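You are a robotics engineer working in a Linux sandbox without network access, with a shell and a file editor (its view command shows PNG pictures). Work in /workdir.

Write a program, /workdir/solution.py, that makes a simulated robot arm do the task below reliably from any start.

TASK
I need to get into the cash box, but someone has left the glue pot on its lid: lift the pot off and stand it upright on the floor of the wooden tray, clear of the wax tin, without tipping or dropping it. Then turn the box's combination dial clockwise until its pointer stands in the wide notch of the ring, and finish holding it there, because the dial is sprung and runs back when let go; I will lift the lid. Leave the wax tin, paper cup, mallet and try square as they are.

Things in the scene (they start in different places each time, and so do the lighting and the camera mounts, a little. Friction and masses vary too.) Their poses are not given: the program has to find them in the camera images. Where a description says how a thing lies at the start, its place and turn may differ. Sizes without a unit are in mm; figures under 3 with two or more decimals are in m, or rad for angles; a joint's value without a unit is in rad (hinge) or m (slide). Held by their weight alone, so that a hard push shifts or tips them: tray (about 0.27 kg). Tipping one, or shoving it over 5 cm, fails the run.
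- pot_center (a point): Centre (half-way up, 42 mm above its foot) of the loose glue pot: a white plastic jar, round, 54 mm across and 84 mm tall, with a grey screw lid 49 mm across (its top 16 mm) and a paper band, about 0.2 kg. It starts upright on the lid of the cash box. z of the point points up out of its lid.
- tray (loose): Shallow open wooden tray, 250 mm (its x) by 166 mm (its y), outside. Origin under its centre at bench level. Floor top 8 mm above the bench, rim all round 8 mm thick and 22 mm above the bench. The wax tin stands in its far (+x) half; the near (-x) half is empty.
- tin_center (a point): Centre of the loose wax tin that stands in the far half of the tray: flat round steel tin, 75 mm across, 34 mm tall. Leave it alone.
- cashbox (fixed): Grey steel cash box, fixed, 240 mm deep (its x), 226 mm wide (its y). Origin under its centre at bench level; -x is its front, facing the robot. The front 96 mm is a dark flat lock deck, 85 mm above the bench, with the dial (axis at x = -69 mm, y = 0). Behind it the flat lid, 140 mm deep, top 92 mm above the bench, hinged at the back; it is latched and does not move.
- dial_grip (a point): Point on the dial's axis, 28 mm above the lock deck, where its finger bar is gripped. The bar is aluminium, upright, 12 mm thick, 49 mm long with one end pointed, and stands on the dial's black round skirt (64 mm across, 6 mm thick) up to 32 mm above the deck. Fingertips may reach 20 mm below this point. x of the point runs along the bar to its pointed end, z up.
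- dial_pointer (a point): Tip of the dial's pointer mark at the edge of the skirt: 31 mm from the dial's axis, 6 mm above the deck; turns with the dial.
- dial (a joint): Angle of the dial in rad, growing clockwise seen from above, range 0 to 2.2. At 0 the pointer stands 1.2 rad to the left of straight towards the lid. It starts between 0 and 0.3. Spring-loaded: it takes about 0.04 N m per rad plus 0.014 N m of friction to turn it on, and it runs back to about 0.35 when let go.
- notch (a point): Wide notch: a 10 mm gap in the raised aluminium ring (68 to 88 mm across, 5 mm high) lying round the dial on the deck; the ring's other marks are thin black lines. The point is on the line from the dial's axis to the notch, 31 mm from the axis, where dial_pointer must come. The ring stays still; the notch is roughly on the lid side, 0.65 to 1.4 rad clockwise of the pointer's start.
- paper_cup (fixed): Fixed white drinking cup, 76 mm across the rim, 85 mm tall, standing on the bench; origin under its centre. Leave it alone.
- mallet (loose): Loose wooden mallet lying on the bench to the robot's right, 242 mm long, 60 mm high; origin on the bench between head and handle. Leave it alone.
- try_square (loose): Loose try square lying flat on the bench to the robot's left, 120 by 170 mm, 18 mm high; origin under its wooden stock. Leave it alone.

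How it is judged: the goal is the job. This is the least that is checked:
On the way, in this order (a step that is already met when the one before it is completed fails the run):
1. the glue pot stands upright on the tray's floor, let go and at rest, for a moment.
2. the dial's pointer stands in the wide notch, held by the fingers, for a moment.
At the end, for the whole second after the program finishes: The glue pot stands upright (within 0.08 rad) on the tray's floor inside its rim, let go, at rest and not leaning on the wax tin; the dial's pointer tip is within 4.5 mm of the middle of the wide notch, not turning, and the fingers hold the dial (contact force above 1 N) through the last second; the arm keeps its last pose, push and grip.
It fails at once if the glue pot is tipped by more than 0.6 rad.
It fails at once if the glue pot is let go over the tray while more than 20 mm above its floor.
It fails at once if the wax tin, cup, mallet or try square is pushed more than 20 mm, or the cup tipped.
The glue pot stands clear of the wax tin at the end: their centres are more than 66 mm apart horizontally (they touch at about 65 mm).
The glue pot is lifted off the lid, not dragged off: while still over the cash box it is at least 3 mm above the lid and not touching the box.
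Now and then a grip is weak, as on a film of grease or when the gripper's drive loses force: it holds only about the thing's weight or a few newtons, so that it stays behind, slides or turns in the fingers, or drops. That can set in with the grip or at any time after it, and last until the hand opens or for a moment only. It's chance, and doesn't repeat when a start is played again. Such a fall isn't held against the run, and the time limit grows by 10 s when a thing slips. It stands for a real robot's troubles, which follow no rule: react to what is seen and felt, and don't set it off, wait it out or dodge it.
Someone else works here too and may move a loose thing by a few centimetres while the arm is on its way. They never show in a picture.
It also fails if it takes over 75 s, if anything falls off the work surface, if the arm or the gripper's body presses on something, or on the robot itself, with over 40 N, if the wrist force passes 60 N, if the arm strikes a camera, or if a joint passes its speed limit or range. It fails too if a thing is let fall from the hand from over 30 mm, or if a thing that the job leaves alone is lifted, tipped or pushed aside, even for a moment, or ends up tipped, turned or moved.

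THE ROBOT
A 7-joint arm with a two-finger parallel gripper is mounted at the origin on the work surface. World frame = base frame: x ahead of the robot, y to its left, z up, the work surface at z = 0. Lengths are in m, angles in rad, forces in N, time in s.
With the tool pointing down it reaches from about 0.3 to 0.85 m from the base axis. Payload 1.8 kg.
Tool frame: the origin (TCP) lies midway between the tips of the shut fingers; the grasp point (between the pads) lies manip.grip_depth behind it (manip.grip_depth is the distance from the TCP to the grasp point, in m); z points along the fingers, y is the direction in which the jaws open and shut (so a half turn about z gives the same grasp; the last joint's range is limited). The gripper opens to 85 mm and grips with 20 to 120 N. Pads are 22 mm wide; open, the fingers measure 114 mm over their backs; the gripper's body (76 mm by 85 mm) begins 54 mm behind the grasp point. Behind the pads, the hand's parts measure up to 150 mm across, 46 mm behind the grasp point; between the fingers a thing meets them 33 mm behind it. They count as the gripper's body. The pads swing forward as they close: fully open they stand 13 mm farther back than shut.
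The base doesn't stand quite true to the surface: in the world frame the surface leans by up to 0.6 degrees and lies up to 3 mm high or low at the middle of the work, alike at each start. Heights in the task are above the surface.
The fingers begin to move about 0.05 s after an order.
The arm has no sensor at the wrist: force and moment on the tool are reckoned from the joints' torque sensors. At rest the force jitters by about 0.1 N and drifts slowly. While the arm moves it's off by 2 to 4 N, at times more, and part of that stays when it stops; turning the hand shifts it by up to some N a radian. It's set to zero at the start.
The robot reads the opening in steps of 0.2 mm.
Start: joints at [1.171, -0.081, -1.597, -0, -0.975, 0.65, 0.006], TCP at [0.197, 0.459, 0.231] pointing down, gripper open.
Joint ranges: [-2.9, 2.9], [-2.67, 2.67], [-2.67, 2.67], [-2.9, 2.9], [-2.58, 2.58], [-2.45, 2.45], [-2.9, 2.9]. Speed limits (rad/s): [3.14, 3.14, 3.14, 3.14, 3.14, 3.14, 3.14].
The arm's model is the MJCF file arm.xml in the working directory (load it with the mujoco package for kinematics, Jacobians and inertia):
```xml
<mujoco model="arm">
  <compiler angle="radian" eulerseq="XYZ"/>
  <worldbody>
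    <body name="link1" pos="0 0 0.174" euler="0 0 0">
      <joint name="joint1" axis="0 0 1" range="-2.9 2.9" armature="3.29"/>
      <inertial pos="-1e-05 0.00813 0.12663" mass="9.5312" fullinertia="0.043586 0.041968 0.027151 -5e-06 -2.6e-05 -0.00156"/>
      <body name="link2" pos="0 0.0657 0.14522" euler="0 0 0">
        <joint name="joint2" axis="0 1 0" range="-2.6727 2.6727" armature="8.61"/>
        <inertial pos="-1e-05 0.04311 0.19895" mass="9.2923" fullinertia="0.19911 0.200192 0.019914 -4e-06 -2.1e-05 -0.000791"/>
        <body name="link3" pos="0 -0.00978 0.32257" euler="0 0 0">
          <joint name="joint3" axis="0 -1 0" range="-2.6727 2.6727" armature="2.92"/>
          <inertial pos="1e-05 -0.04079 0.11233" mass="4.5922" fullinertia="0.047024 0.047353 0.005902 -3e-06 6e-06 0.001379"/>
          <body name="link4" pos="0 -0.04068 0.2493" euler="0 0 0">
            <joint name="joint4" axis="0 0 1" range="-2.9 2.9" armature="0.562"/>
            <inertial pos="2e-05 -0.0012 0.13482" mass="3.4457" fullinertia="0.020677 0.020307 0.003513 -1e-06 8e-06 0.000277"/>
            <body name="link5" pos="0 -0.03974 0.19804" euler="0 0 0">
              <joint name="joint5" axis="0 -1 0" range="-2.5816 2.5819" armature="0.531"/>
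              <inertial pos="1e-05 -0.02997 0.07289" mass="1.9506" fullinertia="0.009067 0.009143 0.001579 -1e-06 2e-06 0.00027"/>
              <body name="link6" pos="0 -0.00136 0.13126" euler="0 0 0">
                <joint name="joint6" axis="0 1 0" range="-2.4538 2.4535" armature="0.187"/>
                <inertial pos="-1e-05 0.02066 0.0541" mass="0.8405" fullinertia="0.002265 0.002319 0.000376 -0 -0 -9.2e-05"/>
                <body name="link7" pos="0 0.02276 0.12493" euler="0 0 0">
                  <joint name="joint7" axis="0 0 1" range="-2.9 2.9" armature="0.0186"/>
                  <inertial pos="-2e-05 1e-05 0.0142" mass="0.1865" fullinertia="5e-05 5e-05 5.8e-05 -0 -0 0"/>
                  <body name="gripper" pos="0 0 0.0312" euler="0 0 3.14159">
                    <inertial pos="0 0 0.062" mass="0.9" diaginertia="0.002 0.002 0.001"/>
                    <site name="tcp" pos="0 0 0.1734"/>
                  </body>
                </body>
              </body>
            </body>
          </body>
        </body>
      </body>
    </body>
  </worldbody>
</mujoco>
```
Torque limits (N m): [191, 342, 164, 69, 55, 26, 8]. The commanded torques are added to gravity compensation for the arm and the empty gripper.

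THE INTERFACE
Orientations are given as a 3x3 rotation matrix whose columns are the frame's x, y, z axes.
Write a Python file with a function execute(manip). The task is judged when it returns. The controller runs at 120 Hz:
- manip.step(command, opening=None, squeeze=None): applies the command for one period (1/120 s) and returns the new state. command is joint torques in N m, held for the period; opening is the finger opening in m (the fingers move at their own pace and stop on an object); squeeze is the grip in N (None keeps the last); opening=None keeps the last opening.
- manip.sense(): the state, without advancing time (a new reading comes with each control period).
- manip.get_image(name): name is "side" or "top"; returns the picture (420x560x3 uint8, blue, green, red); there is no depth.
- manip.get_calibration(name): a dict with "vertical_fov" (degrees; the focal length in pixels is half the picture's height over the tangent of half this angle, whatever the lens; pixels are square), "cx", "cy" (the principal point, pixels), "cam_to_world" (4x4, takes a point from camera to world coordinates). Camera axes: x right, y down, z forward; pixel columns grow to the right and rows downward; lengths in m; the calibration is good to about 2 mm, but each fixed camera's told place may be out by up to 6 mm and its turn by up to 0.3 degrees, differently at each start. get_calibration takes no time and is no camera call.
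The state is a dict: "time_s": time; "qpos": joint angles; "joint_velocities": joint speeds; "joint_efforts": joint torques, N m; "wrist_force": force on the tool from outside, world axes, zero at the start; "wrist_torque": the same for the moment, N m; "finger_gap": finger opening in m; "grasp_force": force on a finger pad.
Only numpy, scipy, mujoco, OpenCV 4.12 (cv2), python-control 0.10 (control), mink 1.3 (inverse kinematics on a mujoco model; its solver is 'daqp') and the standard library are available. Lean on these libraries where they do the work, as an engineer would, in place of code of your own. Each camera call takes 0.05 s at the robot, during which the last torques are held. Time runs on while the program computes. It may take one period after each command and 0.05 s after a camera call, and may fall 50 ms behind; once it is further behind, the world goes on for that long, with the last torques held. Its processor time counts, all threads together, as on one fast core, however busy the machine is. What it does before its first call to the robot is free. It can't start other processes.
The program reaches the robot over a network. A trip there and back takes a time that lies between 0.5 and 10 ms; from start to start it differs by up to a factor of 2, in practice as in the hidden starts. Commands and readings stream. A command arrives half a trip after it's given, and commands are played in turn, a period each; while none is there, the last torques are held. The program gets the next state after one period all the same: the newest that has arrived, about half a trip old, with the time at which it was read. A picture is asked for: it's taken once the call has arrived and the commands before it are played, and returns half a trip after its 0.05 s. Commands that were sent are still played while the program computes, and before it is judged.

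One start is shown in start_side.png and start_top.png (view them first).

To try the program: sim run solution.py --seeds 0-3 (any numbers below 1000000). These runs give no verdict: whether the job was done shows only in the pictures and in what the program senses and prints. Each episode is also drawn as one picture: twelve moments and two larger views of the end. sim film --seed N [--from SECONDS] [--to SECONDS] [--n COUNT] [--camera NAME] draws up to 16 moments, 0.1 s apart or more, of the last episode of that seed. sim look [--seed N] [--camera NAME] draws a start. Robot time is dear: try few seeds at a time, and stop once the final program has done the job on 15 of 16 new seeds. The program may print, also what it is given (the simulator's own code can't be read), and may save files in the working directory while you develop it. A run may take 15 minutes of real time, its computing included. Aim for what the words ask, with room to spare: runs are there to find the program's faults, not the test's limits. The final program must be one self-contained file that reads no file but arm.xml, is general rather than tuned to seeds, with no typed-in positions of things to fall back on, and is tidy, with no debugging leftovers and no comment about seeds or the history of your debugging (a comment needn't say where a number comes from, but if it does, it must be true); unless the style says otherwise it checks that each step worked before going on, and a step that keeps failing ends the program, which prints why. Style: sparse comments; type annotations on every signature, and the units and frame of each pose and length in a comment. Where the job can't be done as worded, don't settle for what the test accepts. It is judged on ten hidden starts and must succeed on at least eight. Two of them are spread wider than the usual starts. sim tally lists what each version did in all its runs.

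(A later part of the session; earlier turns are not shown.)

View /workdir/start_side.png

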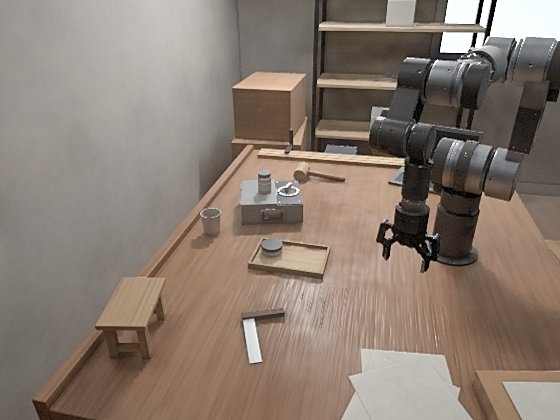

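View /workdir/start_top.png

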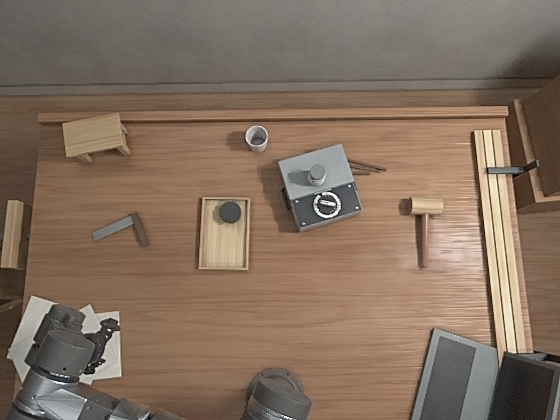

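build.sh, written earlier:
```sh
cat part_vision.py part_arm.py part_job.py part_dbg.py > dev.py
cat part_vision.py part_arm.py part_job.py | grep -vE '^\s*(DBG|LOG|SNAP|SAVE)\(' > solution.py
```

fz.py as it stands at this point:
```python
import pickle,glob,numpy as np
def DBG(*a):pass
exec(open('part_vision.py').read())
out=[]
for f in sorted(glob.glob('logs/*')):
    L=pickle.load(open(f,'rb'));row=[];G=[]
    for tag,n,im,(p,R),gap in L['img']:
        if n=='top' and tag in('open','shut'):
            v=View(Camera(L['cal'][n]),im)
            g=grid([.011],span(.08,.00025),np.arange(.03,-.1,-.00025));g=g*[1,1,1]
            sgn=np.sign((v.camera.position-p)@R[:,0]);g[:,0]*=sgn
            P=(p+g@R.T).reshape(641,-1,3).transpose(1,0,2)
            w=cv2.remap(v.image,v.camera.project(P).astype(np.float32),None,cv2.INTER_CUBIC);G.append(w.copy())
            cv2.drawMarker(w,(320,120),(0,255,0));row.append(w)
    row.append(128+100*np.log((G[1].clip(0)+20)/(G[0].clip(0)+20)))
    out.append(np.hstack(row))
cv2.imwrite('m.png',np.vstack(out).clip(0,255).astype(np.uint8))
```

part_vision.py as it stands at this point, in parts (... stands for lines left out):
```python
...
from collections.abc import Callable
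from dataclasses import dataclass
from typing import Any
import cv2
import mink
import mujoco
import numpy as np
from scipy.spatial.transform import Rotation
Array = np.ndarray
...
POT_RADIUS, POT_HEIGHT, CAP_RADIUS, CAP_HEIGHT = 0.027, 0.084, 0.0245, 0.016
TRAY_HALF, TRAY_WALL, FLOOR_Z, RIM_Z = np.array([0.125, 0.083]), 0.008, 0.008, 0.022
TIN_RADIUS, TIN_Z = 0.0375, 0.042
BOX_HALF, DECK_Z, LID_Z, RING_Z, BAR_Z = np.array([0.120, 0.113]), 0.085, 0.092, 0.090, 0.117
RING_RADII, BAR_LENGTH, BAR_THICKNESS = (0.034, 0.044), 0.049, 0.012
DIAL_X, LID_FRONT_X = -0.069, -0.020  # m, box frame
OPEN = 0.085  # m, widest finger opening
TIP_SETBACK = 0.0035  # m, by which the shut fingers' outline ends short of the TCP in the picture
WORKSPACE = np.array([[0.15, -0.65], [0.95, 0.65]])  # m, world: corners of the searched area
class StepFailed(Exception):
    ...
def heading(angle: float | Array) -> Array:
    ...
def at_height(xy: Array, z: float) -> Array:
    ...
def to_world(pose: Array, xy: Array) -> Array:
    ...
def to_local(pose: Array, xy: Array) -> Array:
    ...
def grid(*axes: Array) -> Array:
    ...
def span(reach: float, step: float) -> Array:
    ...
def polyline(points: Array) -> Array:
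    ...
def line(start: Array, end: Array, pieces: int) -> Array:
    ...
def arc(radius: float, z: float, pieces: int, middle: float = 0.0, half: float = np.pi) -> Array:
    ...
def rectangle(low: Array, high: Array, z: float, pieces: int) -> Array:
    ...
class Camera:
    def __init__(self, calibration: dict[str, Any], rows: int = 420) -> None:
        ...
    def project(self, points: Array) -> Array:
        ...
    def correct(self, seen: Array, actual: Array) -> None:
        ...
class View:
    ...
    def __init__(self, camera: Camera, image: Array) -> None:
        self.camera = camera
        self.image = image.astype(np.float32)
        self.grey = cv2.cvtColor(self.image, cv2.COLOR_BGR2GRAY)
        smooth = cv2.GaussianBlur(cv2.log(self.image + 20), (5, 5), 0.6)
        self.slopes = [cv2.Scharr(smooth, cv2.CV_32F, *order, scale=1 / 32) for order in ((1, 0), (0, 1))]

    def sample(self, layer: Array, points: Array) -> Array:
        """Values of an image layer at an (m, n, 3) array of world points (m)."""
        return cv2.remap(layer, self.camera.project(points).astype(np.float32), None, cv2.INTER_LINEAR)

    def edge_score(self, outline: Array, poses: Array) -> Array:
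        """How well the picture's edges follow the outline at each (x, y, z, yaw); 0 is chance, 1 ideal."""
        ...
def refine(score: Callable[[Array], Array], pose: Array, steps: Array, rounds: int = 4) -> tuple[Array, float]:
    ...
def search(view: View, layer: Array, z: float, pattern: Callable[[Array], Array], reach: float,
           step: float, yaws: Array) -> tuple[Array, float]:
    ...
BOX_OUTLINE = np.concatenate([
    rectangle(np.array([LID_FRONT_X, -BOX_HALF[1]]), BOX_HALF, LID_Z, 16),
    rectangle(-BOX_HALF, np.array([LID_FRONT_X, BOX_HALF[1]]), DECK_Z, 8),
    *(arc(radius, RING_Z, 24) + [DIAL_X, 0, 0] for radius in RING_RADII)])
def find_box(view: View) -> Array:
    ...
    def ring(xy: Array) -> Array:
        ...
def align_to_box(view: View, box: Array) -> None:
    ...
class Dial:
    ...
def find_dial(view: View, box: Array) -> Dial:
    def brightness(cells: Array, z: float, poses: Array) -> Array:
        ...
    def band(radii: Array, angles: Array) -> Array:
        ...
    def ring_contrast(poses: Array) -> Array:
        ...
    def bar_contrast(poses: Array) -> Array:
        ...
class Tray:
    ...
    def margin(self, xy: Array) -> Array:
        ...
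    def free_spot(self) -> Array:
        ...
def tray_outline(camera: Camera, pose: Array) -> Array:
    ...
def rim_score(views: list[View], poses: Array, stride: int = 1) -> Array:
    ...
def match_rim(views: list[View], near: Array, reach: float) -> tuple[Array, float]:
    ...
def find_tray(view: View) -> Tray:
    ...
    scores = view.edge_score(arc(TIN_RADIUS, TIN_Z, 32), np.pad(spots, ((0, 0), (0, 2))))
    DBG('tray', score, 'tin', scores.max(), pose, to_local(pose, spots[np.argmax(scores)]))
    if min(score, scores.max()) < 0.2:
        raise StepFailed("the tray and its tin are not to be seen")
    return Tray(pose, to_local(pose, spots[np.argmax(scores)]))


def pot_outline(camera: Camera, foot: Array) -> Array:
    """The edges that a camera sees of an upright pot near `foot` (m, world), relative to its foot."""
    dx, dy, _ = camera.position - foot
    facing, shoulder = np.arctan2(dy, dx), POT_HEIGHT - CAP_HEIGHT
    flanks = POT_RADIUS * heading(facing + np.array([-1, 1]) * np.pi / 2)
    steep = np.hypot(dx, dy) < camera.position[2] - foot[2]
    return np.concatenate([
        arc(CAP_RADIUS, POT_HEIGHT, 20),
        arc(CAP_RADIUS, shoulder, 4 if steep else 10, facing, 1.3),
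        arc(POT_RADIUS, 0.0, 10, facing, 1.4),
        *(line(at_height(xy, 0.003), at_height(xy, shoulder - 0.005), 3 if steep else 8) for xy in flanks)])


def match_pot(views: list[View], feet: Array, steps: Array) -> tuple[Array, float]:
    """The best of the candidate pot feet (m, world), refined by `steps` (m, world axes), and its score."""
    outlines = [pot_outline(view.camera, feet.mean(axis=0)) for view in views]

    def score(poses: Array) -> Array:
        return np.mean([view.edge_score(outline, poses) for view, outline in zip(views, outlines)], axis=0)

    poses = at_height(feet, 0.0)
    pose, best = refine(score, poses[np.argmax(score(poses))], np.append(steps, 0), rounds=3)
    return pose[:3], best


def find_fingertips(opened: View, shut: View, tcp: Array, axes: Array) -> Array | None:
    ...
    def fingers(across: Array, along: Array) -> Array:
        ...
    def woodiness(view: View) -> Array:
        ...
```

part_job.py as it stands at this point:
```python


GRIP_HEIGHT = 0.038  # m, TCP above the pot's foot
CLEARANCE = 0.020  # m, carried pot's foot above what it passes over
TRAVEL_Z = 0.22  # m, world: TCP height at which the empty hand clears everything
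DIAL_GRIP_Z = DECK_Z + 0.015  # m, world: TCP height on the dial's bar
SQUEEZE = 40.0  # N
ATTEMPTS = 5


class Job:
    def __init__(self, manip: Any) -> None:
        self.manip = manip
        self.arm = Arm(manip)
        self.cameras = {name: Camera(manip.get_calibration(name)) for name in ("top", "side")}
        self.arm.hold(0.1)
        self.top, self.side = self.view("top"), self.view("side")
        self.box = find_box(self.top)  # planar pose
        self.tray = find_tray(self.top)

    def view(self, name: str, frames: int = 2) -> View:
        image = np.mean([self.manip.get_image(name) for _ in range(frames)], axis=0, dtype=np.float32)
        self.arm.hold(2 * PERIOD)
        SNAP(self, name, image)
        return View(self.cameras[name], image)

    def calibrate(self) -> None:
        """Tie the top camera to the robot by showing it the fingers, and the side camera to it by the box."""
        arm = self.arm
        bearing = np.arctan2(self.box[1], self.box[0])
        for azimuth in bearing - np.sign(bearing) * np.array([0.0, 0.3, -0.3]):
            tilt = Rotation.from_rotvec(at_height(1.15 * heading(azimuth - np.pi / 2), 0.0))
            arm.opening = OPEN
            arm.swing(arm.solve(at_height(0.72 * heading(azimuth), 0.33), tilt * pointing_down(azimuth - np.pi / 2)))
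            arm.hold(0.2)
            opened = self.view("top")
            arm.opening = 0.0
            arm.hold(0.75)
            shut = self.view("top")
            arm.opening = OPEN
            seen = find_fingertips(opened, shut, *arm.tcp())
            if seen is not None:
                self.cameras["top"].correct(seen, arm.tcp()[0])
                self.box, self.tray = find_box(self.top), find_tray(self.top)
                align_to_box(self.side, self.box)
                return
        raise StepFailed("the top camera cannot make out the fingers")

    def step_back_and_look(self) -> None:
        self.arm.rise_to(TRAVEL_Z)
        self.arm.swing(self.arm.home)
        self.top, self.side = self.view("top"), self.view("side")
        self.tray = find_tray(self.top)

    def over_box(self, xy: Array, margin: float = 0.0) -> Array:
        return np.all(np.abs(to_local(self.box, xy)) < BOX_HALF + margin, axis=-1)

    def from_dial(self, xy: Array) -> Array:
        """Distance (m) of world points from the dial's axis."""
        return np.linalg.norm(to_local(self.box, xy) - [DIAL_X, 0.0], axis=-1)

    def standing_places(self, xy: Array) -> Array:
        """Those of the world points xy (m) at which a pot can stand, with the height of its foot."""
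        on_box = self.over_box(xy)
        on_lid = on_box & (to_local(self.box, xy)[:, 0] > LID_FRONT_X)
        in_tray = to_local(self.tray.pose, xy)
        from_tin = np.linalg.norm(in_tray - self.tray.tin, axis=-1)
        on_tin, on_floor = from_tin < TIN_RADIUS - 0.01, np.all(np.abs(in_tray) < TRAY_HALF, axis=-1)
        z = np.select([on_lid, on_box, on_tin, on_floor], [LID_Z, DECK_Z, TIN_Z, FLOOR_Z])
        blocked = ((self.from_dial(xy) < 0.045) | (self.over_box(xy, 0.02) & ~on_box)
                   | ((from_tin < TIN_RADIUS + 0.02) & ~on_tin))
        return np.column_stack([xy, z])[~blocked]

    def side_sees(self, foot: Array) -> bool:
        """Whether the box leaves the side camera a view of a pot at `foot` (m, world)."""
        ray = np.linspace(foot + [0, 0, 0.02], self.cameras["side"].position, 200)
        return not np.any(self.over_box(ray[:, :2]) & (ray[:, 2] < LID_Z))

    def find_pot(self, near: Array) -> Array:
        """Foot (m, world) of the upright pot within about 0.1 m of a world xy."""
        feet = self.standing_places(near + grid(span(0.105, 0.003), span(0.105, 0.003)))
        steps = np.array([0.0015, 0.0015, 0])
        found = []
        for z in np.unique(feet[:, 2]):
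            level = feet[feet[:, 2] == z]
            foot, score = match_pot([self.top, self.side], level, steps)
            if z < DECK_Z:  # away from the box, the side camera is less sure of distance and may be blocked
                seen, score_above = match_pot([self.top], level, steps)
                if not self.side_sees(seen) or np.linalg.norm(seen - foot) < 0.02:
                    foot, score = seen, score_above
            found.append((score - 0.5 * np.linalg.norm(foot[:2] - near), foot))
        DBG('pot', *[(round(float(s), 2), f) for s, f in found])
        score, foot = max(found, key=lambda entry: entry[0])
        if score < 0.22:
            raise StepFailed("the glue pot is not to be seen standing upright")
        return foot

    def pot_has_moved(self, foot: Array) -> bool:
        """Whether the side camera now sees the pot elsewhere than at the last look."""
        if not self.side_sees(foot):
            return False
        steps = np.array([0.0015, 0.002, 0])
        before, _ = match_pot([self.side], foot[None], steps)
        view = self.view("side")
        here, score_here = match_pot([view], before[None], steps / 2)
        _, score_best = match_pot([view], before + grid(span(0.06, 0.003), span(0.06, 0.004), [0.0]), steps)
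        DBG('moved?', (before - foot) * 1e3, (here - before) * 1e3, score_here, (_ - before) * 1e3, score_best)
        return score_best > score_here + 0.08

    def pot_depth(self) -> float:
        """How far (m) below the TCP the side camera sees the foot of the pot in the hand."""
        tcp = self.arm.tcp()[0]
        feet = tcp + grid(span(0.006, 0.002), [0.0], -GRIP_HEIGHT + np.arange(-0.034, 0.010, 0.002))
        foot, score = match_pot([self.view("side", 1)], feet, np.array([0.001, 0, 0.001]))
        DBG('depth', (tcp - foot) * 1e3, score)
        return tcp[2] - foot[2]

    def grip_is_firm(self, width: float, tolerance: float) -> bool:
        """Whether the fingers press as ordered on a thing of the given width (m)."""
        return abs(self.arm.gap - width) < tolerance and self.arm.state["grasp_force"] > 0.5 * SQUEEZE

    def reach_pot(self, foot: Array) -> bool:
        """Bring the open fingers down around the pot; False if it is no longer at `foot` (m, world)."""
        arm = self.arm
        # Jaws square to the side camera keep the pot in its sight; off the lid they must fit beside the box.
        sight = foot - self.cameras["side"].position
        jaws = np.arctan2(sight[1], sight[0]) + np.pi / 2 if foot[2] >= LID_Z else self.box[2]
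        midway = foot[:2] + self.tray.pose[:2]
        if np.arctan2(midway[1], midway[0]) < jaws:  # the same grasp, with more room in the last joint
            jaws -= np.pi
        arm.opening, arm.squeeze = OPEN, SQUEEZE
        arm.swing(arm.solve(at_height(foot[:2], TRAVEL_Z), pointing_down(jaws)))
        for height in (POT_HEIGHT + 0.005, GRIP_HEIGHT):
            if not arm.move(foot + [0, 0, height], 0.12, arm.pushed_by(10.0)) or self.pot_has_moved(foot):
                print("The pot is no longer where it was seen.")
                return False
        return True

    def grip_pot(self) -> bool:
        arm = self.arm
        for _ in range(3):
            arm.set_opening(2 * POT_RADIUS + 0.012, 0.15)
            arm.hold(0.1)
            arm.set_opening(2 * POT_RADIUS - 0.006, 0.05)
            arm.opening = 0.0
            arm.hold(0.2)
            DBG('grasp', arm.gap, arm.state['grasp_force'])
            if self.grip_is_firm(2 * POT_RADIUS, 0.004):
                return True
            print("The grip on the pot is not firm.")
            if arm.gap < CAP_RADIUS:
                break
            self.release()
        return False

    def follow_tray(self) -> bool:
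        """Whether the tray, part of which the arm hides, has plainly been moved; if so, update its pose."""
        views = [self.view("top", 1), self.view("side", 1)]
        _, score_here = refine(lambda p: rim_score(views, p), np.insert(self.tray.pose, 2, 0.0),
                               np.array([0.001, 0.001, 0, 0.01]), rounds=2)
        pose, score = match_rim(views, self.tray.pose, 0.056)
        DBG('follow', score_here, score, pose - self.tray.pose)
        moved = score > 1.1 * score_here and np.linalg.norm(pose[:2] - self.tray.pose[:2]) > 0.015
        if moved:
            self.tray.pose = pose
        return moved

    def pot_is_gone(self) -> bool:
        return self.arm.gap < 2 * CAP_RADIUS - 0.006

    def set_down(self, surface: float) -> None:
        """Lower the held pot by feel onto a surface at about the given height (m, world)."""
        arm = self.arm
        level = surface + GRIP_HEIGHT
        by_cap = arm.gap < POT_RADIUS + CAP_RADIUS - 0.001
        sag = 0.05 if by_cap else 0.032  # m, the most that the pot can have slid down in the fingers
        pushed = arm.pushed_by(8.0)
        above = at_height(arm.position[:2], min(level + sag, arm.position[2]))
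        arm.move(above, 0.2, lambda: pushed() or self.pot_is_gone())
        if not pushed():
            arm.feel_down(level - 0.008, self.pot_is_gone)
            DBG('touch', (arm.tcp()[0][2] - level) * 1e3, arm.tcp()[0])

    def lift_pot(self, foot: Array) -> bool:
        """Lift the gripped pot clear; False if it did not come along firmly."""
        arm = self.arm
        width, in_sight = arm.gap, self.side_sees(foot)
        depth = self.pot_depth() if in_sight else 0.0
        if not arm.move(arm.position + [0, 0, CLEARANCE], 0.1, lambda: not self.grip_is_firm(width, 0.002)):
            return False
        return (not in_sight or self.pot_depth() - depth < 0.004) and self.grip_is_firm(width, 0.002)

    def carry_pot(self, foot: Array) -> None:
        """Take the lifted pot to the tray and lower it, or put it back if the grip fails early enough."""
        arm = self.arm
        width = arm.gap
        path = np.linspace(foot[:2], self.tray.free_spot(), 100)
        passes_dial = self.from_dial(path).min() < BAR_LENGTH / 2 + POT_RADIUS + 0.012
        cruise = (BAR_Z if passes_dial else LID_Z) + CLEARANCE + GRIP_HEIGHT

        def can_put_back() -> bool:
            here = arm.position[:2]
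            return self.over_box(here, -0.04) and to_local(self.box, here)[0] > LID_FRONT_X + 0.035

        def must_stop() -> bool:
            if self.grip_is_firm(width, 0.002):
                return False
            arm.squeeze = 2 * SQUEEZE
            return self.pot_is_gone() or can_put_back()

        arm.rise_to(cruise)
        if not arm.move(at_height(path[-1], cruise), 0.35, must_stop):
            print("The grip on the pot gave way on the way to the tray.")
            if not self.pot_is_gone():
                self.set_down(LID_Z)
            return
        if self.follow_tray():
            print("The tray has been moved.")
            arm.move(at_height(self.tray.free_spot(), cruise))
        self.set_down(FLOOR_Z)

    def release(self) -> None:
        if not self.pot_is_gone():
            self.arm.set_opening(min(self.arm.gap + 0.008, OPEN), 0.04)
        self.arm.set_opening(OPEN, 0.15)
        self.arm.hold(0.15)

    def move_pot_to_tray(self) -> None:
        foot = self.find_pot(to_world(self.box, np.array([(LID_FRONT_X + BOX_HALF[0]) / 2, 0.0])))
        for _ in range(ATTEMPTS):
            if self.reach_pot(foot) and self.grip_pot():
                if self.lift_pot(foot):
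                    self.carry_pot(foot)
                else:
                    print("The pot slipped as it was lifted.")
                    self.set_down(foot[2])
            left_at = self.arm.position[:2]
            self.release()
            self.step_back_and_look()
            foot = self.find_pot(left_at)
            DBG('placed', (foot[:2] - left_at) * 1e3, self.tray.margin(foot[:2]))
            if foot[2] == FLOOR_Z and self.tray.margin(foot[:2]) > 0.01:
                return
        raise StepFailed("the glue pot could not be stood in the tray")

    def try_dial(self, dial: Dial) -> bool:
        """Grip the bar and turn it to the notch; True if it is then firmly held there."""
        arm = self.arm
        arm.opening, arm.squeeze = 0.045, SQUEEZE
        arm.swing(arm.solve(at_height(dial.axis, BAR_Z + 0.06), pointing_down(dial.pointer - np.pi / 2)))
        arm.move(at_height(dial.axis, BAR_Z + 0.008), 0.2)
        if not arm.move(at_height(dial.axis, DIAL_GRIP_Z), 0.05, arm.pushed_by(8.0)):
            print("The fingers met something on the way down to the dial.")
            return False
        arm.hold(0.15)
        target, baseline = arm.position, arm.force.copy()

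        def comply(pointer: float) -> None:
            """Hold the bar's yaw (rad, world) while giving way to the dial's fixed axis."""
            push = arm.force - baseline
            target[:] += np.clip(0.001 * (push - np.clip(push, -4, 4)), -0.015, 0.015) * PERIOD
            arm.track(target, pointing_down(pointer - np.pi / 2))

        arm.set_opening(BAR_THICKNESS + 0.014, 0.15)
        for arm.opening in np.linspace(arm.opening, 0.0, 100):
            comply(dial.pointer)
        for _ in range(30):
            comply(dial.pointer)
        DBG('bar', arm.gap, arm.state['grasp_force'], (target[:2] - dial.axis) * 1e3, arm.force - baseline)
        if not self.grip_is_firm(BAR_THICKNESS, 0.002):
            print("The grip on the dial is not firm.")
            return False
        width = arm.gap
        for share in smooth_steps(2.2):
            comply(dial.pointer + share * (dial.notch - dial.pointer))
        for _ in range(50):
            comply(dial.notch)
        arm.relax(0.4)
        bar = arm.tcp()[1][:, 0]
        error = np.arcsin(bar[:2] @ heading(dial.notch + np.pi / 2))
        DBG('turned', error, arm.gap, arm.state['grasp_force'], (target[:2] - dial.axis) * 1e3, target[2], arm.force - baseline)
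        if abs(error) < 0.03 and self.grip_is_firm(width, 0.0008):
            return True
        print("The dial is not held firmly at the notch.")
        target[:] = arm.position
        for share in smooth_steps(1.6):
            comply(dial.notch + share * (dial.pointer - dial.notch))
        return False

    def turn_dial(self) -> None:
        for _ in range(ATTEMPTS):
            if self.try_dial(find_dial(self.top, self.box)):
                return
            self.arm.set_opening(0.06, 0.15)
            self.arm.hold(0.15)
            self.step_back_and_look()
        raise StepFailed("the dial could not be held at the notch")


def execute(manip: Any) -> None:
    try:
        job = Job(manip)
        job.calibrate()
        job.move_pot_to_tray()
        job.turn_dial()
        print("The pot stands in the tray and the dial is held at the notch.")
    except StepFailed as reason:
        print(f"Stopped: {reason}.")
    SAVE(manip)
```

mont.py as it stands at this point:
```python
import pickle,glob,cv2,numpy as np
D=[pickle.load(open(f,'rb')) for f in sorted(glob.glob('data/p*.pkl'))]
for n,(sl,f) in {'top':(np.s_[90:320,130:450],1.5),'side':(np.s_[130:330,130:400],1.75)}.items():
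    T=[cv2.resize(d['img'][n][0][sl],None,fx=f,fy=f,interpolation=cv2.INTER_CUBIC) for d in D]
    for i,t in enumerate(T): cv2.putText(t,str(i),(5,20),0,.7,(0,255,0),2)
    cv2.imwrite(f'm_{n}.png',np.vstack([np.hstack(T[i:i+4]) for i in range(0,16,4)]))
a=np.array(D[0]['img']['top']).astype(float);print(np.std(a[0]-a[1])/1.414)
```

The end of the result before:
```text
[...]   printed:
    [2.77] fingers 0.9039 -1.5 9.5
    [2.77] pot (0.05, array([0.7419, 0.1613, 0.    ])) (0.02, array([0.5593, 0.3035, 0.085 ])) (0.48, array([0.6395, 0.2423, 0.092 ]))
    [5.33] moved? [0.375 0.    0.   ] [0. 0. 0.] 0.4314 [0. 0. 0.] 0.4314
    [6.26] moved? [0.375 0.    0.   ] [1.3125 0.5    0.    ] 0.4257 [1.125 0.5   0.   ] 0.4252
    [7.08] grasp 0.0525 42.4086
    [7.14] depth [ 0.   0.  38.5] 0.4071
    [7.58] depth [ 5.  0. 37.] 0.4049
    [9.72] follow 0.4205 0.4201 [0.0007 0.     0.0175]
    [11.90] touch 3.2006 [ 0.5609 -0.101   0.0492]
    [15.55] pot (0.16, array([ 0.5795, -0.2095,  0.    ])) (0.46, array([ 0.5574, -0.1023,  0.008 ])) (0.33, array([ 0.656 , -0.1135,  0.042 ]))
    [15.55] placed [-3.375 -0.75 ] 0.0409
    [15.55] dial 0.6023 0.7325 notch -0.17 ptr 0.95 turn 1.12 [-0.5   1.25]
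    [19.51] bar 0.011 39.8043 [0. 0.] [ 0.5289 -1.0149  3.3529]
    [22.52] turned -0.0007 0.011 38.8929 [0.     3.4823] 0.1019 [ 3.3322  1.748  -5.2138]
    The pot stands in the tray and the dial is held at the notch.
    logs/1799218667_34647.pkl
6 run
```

```bash
cd /workdir; cat > an4.py <<'E'
import dev
from dev import *
import glob
dev.DBG=lambda *a:None
np.set_printoptions(precision=2)
st=np.array([.0015,.0015,0])
fs=sorted(glob.glob('old/*'))[2:]+sorted(glob.glob('logs/*'))
for f in fs:
    L=pickle.load(open(f,'rb'));r=L['rows'];I=L['img']
    def V(i):
        c=Camera(L['cal'][i[1]]);c.matrix=[j for j in I if j[1]==i[1]][-1][5];return View(c,i[2])
    k=np.argmin(np.where(r[:,35]>.04,r[:,42],1));p=r[k,40:43]*[1,1,0]+[0,0,FLOOR_Z]
    J=Job.__new__(Job);J.top,J.side=[V(i) for i in I if i[0]>r[k,0]][:2];J.box=find_box(J.top);J.tray=find_tray(J.top)
    def feats(foot):
        disc=at_height(grid(span(.018,.003),span(.018,.003)),POT_HEIGHT);disc=disc[np.hypot(*disc[:,:2].T)<.018]
        c=J.top.sample(J.top.image,(foot+disc)[None])[0]
        return np.array([J.top.edge_score(arc(CAP_RADIUS,POT_HEIGHT,20),np.r_[foot,0][None])[0],c.mean(1).std()/c.mean(),(c[:,2]-c[:,0]).mean()/c.mean()])
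    t,s=match_pot([J.top],p+grid(span(.012,.003),span(.012,.003),[0.]),st)
    fal=[]
    for c in grid(np.arange(.35,.8,.06),np.arange(-.4,.4,.06)):
        ft=J.standing_places(c+grid(span(.03,.003),span(.03,.003)));ft=ft[(ft[:,2]<.04)&(np.linalg.norm(ft-p,axis=1)>.03)]
        if len(ft): a,b=match_pot([J.top],ft,st);fal.append((b,a))
    fal.sort(key=lambda x:-x[0])
    print(f[-9:],'true %.2f'%s,feats(t),'false',*['%.2f %s'%(b,feats(a)) for b,a in fal[:3]])
    # moved detector
    sv=[i for i in I if i[1]=='side'];J.top=V(I[0]);J.side=V(sv[0]);J.cameras={'side':J.side.camera}
    foot=J.find_pot(to_world(J.box,np.array([.05,0])));steps=np.array([0.0015, 0.002, 0]);before,_=match_pot([J.side],foot[None],steps)
    for v in sv[1:3]:
      view=V(v);o=[]
      for m in(0,.012,.02,.03,.045):
        w=[]
        for a in np.arange(8)*np.pi/4:
            b=before+np.r_[m*heading(a),0]
            w.append(match_pot([view],b+grid(span(0.06, 0.003), span(0.06, 0.004), [0.0]), steps)[1]-match_pot([view], b[None], steps / 2)[1])
        o.append(min(w))
      print('      moved margin',np.array(o),end='')
    print()
E
python an4.py
```

```text
31217.pkl true 0.40 [ 0.53  0.02 -0.02] false 0.51 [0.48 0.18 0.04] 0.51 [0.47 0.17 0.04] 0.37 [0.27 0.17 0.25]
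      moved margin [0.   0.04 0.17 0.19 0.09]      moved margin [0.   0.02 0.19 0.22 0.26]
32962.pkl true 0.41 [ 0.54  0.02 -0.01] false 0.46 [0.54 0.14 0.03] 0.39 [0.4  0.14 0.59] 0.39 [0.29 0.14 0.03]
      moved margin [-0.    0.12  0.32  0.29  0.29]      moved margin [0.   0.11 0.3  0.22 0.24]
33664.pkl true 0.46 [ 0.54  0.02 -0.  ] false 0.47 [0.5  0.13 0.05] 0.36 [0.25 0.09 0.31] 0.35 [0.41 0.09 0.34]
      moved margin [0.   0.04 0.12 0.18 0.31]      moved margin [0.   0.04 0.11 0.2  0.35]
32210.pkl true 0.42 [ 0.58  0.02 -0.01] false 0.48 [ 0.4   0.16 -0.  ] 0.47 [ 0.47  0.16 -0.  ] 0.33 [0.3  0.03 0.27]
      moved margin [-0.    0.04  0.14  0.12  0.22]      moved margin [0.03 0.05 0.13 0.18 0.24]
31323.pkl true 0.49 [0.56 0.02 0.  ] false 0.44 [0.53 0.15 0.03] 0.39 [0.36 0.13 0.03] 0.37 [0.29 0.04 0.27]
      moved margin [-0.    0.07  0.2   0.22  0.23]      moved margin [-0.    0.05  0.16  0.16  0.2 ]
32361.pkl true 0.50 [0.55 0.01 0.01] false 0.50 [0.6  0.14 0.02] 0.36 [0.26 0.18 0.31] 0.35 [0.25 0.19 0.31]
      moved margin [-0.    0.06  0.19  0.14  0.26]      moved margin [0.   0.07 0.17 0.14 0.27]
30893.pkl true 0.50 [ 0.57  0.04 -0.02] false 0.45 [0.56 0.12 0.  ] 0.41 [0.37 0.04 0.3 ] 0.31 [0.36 0.04 0.23]
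      moved margin [0.   0.18 0.4  0.47 0.61]      moved margin [-0.    0.18  0.36  0.34  0.47]
34927.pkl true 0.49 [0.44 0.02 0.  ] false 0.39 [0.45 0.13 0.08] 0.39 [0.45 0.13 0.08] 0.34 [0.29 0.06 0.32]
      moved margin [-0.    0.04  0.05  0.06  0.15]      moved margin [-0.    0.06  0.09  0.1   0.17]
32254.pkl true 0.43 [0.57 0.02 0.04] false 0.51 [0.57 0.15 0.06] 0.51 [0.52 0.16 0.06] 0.30 [0.24 0.1  0.36]
      moved margin [-0.    0.09  0.11  0.17  0.32]      moved margin [-0.    0.07  0.11  0.15  0.34]
34411.pkl true 0.48 [ 0.53  0.01 -0.02] false 0.45 [0.58 0.15 0.08] 0.39 [0.52 0.13 0.08] 0.36 [0.2  0.17 0.35]
      moved margin [-0.    0.13  0.37  0.35  0.46]      moved margin [-0.    0.13  0.36  0.3   0.41]
34900.pkl true 0.45 [0.47 0.02 0.04] false 0.51 [0.48 0.13 0.04] 0.37 [0.41 0.09 0.36] 0.35 [0.41 0.09 0.36]
      moved margin [0.   0.1  0.27 0.26 0.44]      moved margin [-0.    0.07  0.17  0.18  0.34]
31915.pkl true 0.56 [ 0.55  0.02 -0.01] false 0.47 [0.51 0.18 0.06] 0.31 [0.26 0.05 0.31] 0.30 [0.29 0.47 0.46]
      moved margin [0.   0.06 0.23 0.12 0.13]      moved margin [-0.    0.06  0.19  0.12  0.04]
33174.pkl true 0.47 [ 0.56  0.02 -0.02] false 0.56 [0.51 0.16 0.02] 0.36 [0.26 0.03 0.26] 0.28 [0.31 0.02 0.16]
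      moved margin [0.   0.08 0.18 0.2  0.32]      moved margin [0.01 0.05 0.03 0.1  0.34]
34647.pkl true 0.46 [0.57 0.02 0.01] false 0.48 [0.44 0.14 0.04] 0.46 [0.47 0.14 0.04] 0.28 [0.26 0.09 0.33]
      moved margin [0.   0.07 0.08 0.19 0.37]      moved margin [-0.    0.02  0.05  0.18  0.32]
```

```bash
cd /workdir; python - <<'E'
def rep(s,a,b):
    assert a in s,a
    return s.replace(a,b)
s=open('part_vision.py').read()
s=rep(s,'''    def sample(self''','''    @property
    def from_above(self) -> bool:
        return abs(self.camera.matrix[2, 2]) > 0.7

    def sample(self''')
s=rep(s,'''def pot_outline(camera: Camera, foot: Array) -> Array:
    """The edges that a camera sees of an upright pot near `foot` (m, world), relative to its foot."""
    dx, dy, _ = camera.position - foot
''','''def pot_outline(view: View, foot: Array) -> Array:
    """The edges in view of an upright pot near `foot` (m, world), relative to its foot."""
    dx, dy, _ = view.camera.position - foot
''')
s=rep(s,'''    steep = np.hypot(dx, dy) < camera.position[2] - foot[2]
''','''    steep = view.from_above
''')
s=rep(s,'''def match_pot(''','''def cap_mismatch(view: View, feet: Array) -> Array:
    """For each pot foot (m, world), how unlike the plain grey cap the picture is there; 0 if alike."""
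    spots = np.concatenate([arc(radius, POT_HEIGHT, count)[:, 0] for radius, count in ((0.007, 5), (0.016, 11))])
    colours = view.sample(view.image, feet[:, None] + spots)
    grey = colours.mean(axis=2)
    tint = np.abs(np.mean(colours[..., 2] - colours[..., 0], axis=1))
    return np.maximum((grey.std(axis=1) + tint) / (grey.mean(axis=1) + 1) - 0.07, 0)


def match_pot(''')
s=rep(s,'''    outlines = [pot_outline(view.camera, feet.mean(axis=0)) for view in views]

    def score(poses: Array) -> Array:
        return np.mean([view.edge_score(outline, poses) for view, outline in zip(views, outlines)], axis=0)
''','''    outlines = [pot_outline(view, feet.mean(axis=0)) for view in views]

    def score(poses: Array) -> Array:
        edges = np.mean([view.edge_score(outline, poses) for view, outline in zip(views, outlines)], axis=0)
        return edges - sum(2 * cap_mismatch(view, poses[:, :3]) for view in views if view.from_above)
''')
open('part_vision.py','w').write(s)
s=open('part_job.py').read()
s=rep(s,'''        from_tin = np.linalg.norm(in_tray - self.tray.tin, axis=-1)
        on_tin, on_floor = from_tin < TIN_RADIUS - 0.01, np.all(np.abs(in_tray) < TRAY_HALF, axis=-1)
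        z = np.select([on_lid, on_box, on_tin, on_floor], [LID_Z, DECK_Z, TIN_Z, FLOOR_Z])
        blocked = ((self.from_dial(xy) < 0.045) | (self.over_box(xy, 0.02) & ~on_box)
                   | ((from_tin < TIN_RADIUS + 0.02) & ~on_tin))
''','''        z = np.select([on_lid, on_box, np.all(np.abs(in_tray) < TRAY_HALF, axis=-1)], [LID_Z, DECK_Z, FLOOR_Z])
        blocked = ((self.from_dial(xy) < 0.045) | (self.over_box(xy, 0.02) & ~on_box)
                   | (np.linalg.norm(in_tray - self.tray.tin, axis=-1) < TIN_RADIUS + 0.018))
''')
s=rep(s,'''        here, score_here = match_pot([view], before[None], steps / 2)
        _, score_best = match''','''        _, score_here = match_pot([view], before[None], steps / 2)
        now, score = match''')
s=rep(s,'''        DBG('moved?', (before - foot) * 1e3, (here - before) * 1e3, score_here, (_ - before) * 1e3, score_best)
        return score_best > score_here + 0.08
''','''        DBG('moved?', (before - foot) * 1e3, score_here, (now - before) * 1e3, score)
        return np.linalg.norm(now - before) > 0.008 and score > score_here + self.evidence
''')
s=rep(s,'''        self.tray = find_tray(self.top)

    def view''','''        self.tray = find_tray(self.top)
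        self.evidence = 0.02  # gain in edge score needed to believe that the pot was moved

    def view''')
s=rep(s,'''                print("The pot is no longer where it was seen.")
''','''                print("The pot is no longer where it was seen.")
                self.evidence += 0.04
''')
s=rep(s,'''            if self.grip_is_firm(2 * POT_RADIUS, 0.004):
                return True
            print("The grip on the pot is not firm.")
            if arm.gap < CAP_RADIUS:
                break
''','''            if self.grip_is_firm(2 * POT_RADIUS, 0.003):
                return True
            print("The grip on the pot is not firm.")
            if abs(arm.gap - 2 * POT_RADIUS) >= 0.003:  # not merely weak: the pot is not between the pads
                break
''')
open('part_job.py','w').write(s)
E
sh build.sh; python an4.py | grep true | cut -c1-140
cat > v2.py <<'E'
import dev
from dev import *
import glob
dev.DBG=lambda *a:print(*a) if a[0]=='pot' else None
for f in sorted(glob.glob('data/p*.pkl')):
    d=pickle.load(open(f,'rb'));J=Job.__new__(Job)
    J.top,J.side=(View(Camera(d['cal'][n]),np.mean(d['img'][n][:2],0)) for n in('top','side'));J.cameras={'side':J.side.camera}
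    J.box=find_box(J.top);align_to_box(J.side,J.box);J.tray=find_tray(J.top);J.find_pot(to_world(J.box,np.array([.05,0])))
E
python v2.py
cp dev.py inj.py; cat >> inj.py <<'E'

_carry = Job.carry_pot; _n = [0]
def carry(self, foot):
    _n[0] += 1
    if _n[0] > 1: return _carry(self, foot)
    arm = self.arm; step = arm.step; fired = [0]
    def hook(speed):
        p = arm.position[:2]
        if not fired[0] and not self.over_box(p, 0.06):
            fired[0] = 1; DBG('INJECT drop', p); t0[0] = arm.state['time_s']
        if fired[0] == 1:
            arm.opening = 0.06 if arm.state['time_s'] - t0[0] < 0.2 else 0.0
            if arm.opening == 0: fired[0] = 2
        step(speed)
    t0 = [0]; arm.step = hook
    _carry(self, foot); arm.step = step
Job.carry_pot = carry
E
mv logs/* old/; sim run inj.py --seeds 5-6 | grep -vE "traysearch|box 0|tray 0|align"
```

```text
31217.pkl true 0.40 [ 0.53  0.02 -0.02] false 0.23 [0.46 0.17 0.04] 0.21 [0.54 0.17 0.04] 0.07 [0.17 0.01 0.13]
32962.pkl true 0.41 [ 0.54  0.02 -0.01] false 0.28 [0.53 0.14 0.03] 0.22 [0.25 0.14 0.03] 0.12 [0.41 0.16 0.03]
33664.pkl true 0.46 [ 0.54  0.02 -0.  ] false 0.21 [0.35 0.12 0.05] 0.12 [0.25 0.12 0.05] -0.18 [0.17 0.02 0.2 ]
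32210.pkl true 0.42 [ 0.58  0.02 -0.01] false 0.31 [ 0.56  0.17 -0.  ] 0.31 [ 0.55  0.17 -0.  ] -0.13 [0.26 0.03 0.27]
31323.pkl true 0.49 [0.56 0.02 0.  ] false 0.22 [0.42 0.14 0.03] 0.22 [0.3  0.13 0.03] -0.13 [0.28 0.04 0.27]
32361.pkl true 0.50 [0.55 0.01 0.01] false 0.30 [0.6  0.14 0.02] 0.04 [0.19 0.16 0.03] -0.22 [0.15 0.03 0.29]
30893.pkl true 0.50 [ 0.57  0.04 -0.02] false 0.39 [0.55 0.12 0.  ] -0.06 [0.33 0.02 0.22] -0.15 [0.32 0.02 0.28]
34927.pkl true 0.49 [0.44 0.02 0.  ] false 0.13 [0.45 0.13 0.08] 0.13 [0.45 0.13 0.08] -0.20 [0.23 0.21 0.1 ]
32254.pkl true 0.43 [0.57 0.02 0.04] false 0.21 [0.6  0.15 0.06] 0.21 [0.39 0.15 0.06] -0.11 [0.22 0.02 0.22]
34411.pkl true 0.48 [ 0.53  0.01 -0.02] false 0.16 [0.61 0.13 0.08] 0.10 [0.5  0.15 0.08] -0.05 [0.29 0.17 0.1 ]
34900.pkl true 0.45 [0.47 0.02 0.04] false 0.33 [0.49 0.13 0.04] -0.02 [0.38 0.23 0.06] -0.04 [0.16 0.14 0.04]
31915.pkl true 0.56 [ 0.55  0.02 -0.01] false 0.16 [0.36 0.14 0.07] -0.18 [0.34 0.02 0.28] -0.19 [0.31 0.02 0.28]
33174.pkl true 0.47 [ 0.56  0.02 -0.02] false 0.32 [0.55 0.17 0.02] 0.07 [0.24 0.02 0.15] 0.07 [0.23 0.02 0.15]
34647.pkl true 0.46 [0.57 0.02 0.01] false 0.27 [0.48 0.14 0.04] 0.24 [0.47 0.14 0.04] -0.21 [0.23 0.02 0.28]
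pot (-0.94, array([ 0.6935, -0.3129,  0.    ])) (0.08, array([ 0.4899, -0.0969,  0.085 ])) (0.48, array([ 0.5743, -0.1757,  0.092 ]))
pot (-0.78, array([0.6848, 0.0306, 0.    ])) (0.04, array([0.4842, 0.0107, 0.085 ])) (0.46, array([0.5907, 0.0782, 0.092 ]))
pot (-0.86, array([ 0.7161, -0.1338,  0.    ])) (-0.03, array([ 0.5253, -0.0449,  0.085 ])) (0.48, array([ 0.6299, -0.1383,  0.092 ]))
pot (-0.81, array([ 0.7015, -0.3457,  0.    ])) (0.04, array([ 0.5338, -0.1735,  0.085 ])) (0.43, array([ 0.6441, -0.226 ,  0.092 ]))
pot (-0.74, array([0.7336, 0.1426, 0.    ])) (0.13, array([0.5337, 0.0398, 0.085 ])) (0.5, array([0.6406, 0.1437, 0.092 ]))
pot (-0.79, array([0.5884, 0.2107, 0.    ])) (0.03, array([0.4009, 0.307 , 0.085 ])) (0.46, array([0.5119, 0.2774, 0.092 ]))
pot (-0.85, array([ 0.673 , -0.3625,  0.    ])) (0.09, array([ 0.4802, -0.3085,  0.085 ])) (0.32, array([ 0.589 , -0.2155,  0.092 ]))
pot (-0.7, array([0.7627, 0.0233, 0.    ])) (-0.03, array([0.5842, 0.2175, 0.085 ])) (0.54, array([0.6689, 0.1204, 0.092 ]))
pot (-0.3, array([ 0.705 , -0.0081,  0.    ])) (0.07, array([ 0.5018, -0.1824,  0.085 ])) (0.54, array([ 0.5779, -0.0647,  0.092 ]))
pot (-0.87, array([0.6479, 0.0969, 0.    ])) (0.08, array([0.4327, 0.0755, 0.085 ])) (0.47, array([0.55 , 0.215, 0.092]))
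pot (-0.85, array([ 0.778 , -0.1816,  0.    ])) (0.11, array([ 0.5691, -0.0519,  0.085 ])) (0.44, array([ 0.6798, -0.0973,  0.092 ]))
pot (-0.91, array([ 0.5669, -0.3558,  0.    ])) (-0.02, array([ 0.4356, -0.1506,  0.085 ])) (0.43, array([ 0.4825, -0.283 ,  0.092 ]))
pot (-0.8, array([0.611, 0.234, 0.   ])) (0.05, array([0.4081, 0.1313, 0.085 ])) (0.52, array([0.5004, 0.1917, 0.092 ]))
pot (-0.64, array([0.7508, 0.167 , 0.    ])) (0.0, array([0.5666, 0.3017, 0.085 ])) (0.48, array([0.6469, 0.2465, 0.092 ]))
pot (-0.76, array([0.6152, 0.2052, 0.    ])) (0.12, array([0.4442, 0.0357, 0.085 ])) (0.51, array([0.5462, 0.1234, 0.092 ]))
pot (-0.83, array([ 0.6468, -0.2966,  0.    ])) (0.04, array([ 0.5047, -0.0907,  0.085 ])) (0.42, array([ 0.579 , -0.2467,  0.092 ]))
seed 5: ran (43.5 s, 0.57 s of it while the program computed)
  peaks (forces smoothed over 0.04 s; joint_speed as a share of its limit): {'wrist_N': 11.84, 'joint_speed': 0.63}
  printed:
    [2.60] fingers 0.9257 2.0 -4.5
    [2.60] pot (-0.8, array([0.595 , 0.2174, 0.    ])) (0.01, array([0.4034, 0.3108, 0.085 ])) (0.46, array([0.5147, 0.2808, 0.092 ]))
    [5.21] moved? [ 0.75 -4.    0.  ] 0.4383 [0.  0.5 0. ] 0.4377
    [6.12] moved? [ 0.75 -4.    0.  ] 0.4537 [3.375 4.    0.   ] 0.4618
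    [6.94] grasp 0.0525 42.0252
    [7.02] depth [-6.75  0.   39.  ] 0.4426
    [7.46] depth [-2.    0.   35.25] 0.3884
    [8.88] INJECT drop [0.4978 0.0615]
    The grip on the pot gave way on the way to the tray.
    [12.79] pot (0.37, array([ 0.4491, -0.08  ,  0.    ])) (-0.28, array([ 0.4333, -0.197 ,  0.008 ]))
    [12.79] placed [-36.    15.75] -0.1371
    [16.99] moved? [-4.125  5.     0.   ] 0.086 [45.  11.5  0. ] 0.2955
    The pot is no longer where it was seen.
    [20.14] pot (0.39, array([ 0.4498, -0.0808,  0.    ])) (-0.34, array([ 0.4243, -0.1903,  0.008 ]))
    [20.14] placed [ 0.75 -0.75] -0.1365
    [24.32] moved? [2.25 1.5  0.  ] 0.0739 [41.25  9.    0.  ] 0.2918
    The pot is no longer where it was seen.
    [27.48] pot (0.39, array([ 0.4498, -0.0808,  0.    ])) (-0.35, array([ 0.4251, -0.1888,  0.008 ]))
    [27.48] placed [0. 0.] -0.1365
    [31.66] moved? [3.  1.5 0. ] 0.0738 [37.125 15.5    0.   ] 0.2928
    The pot is no longer where it was seen.
    [34.81] pot (0.39, array([ 0.4498, -0.0808,  0.    ])) (-0.37, array([ 0.4251, -0.1888,  0.008 ]))
    [34.81] placed [0. 0.] -0.1365
    [38.99] moved? [2.25 1.5  0.  ] 0.0731 [41.25  9.    0.  ] 0.2885
    The pot is no longer where it was seen.
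    [42.14] pot (0.39, array([ 0.4498, -0.0808,  0.    ])) (-0.36, array([ 0.4251, -0.1884,  0.008 ]))
    [42.14] placed [0. 0.] -0.1365
    Stopped: the glue pot could not be stood in the tray.
    logs/1799218795_32210.pkl
seed 6: ran (14.43 s, 0.23 s of it while the program computed)
  peaks (forces smoothed over 0.04 s; joint_speed as a share of its limit): {'wrist_N': 9.92, 'joint_speed': 0.61}
  printed:
    [3.93] fingers 0.9472 1.5 3.0
    [3.93] pot (-0.84, array([ 0.6712, -0.3629,  0.    ])) (0.1, array([ 0.4781, -0.3059,  0.085 ])) (0.31, array([ 0.5932, -0.2207,  0.092 ]))
    [6.21] moved? [-5.25  2.    0.  ] 0.45 [ 0.  -0.5  0. ] 0.4493
    [7.13] moved? [-5.25  2.    0.  ] 0.502 [0.  1.5 0. ] 0.502
    [7.95] grasp 0.0523 43.254
    [8.02] depth [ 5.5  0.  40. ] 0.4416
    [8.46] depth [ 7.25  0.   40.25] 0.4774
    [9.64] INJECT drop [ 0.5493 -0.0792]
    The grip on the pot gave way on the way to the tray.
    [13.07] pot (0.21, array([ 0.4198, -0.0079,  0.    ]))
    Stopped: the glue pot is not to be seen standing upright.
    logs/1799218777_34927.pkl
seed 5 drawn, picture: /workdir/pics/film_34_5.png
seed 6 drawn, picture: /workdir/pics/film_34_6.png
2 run
```

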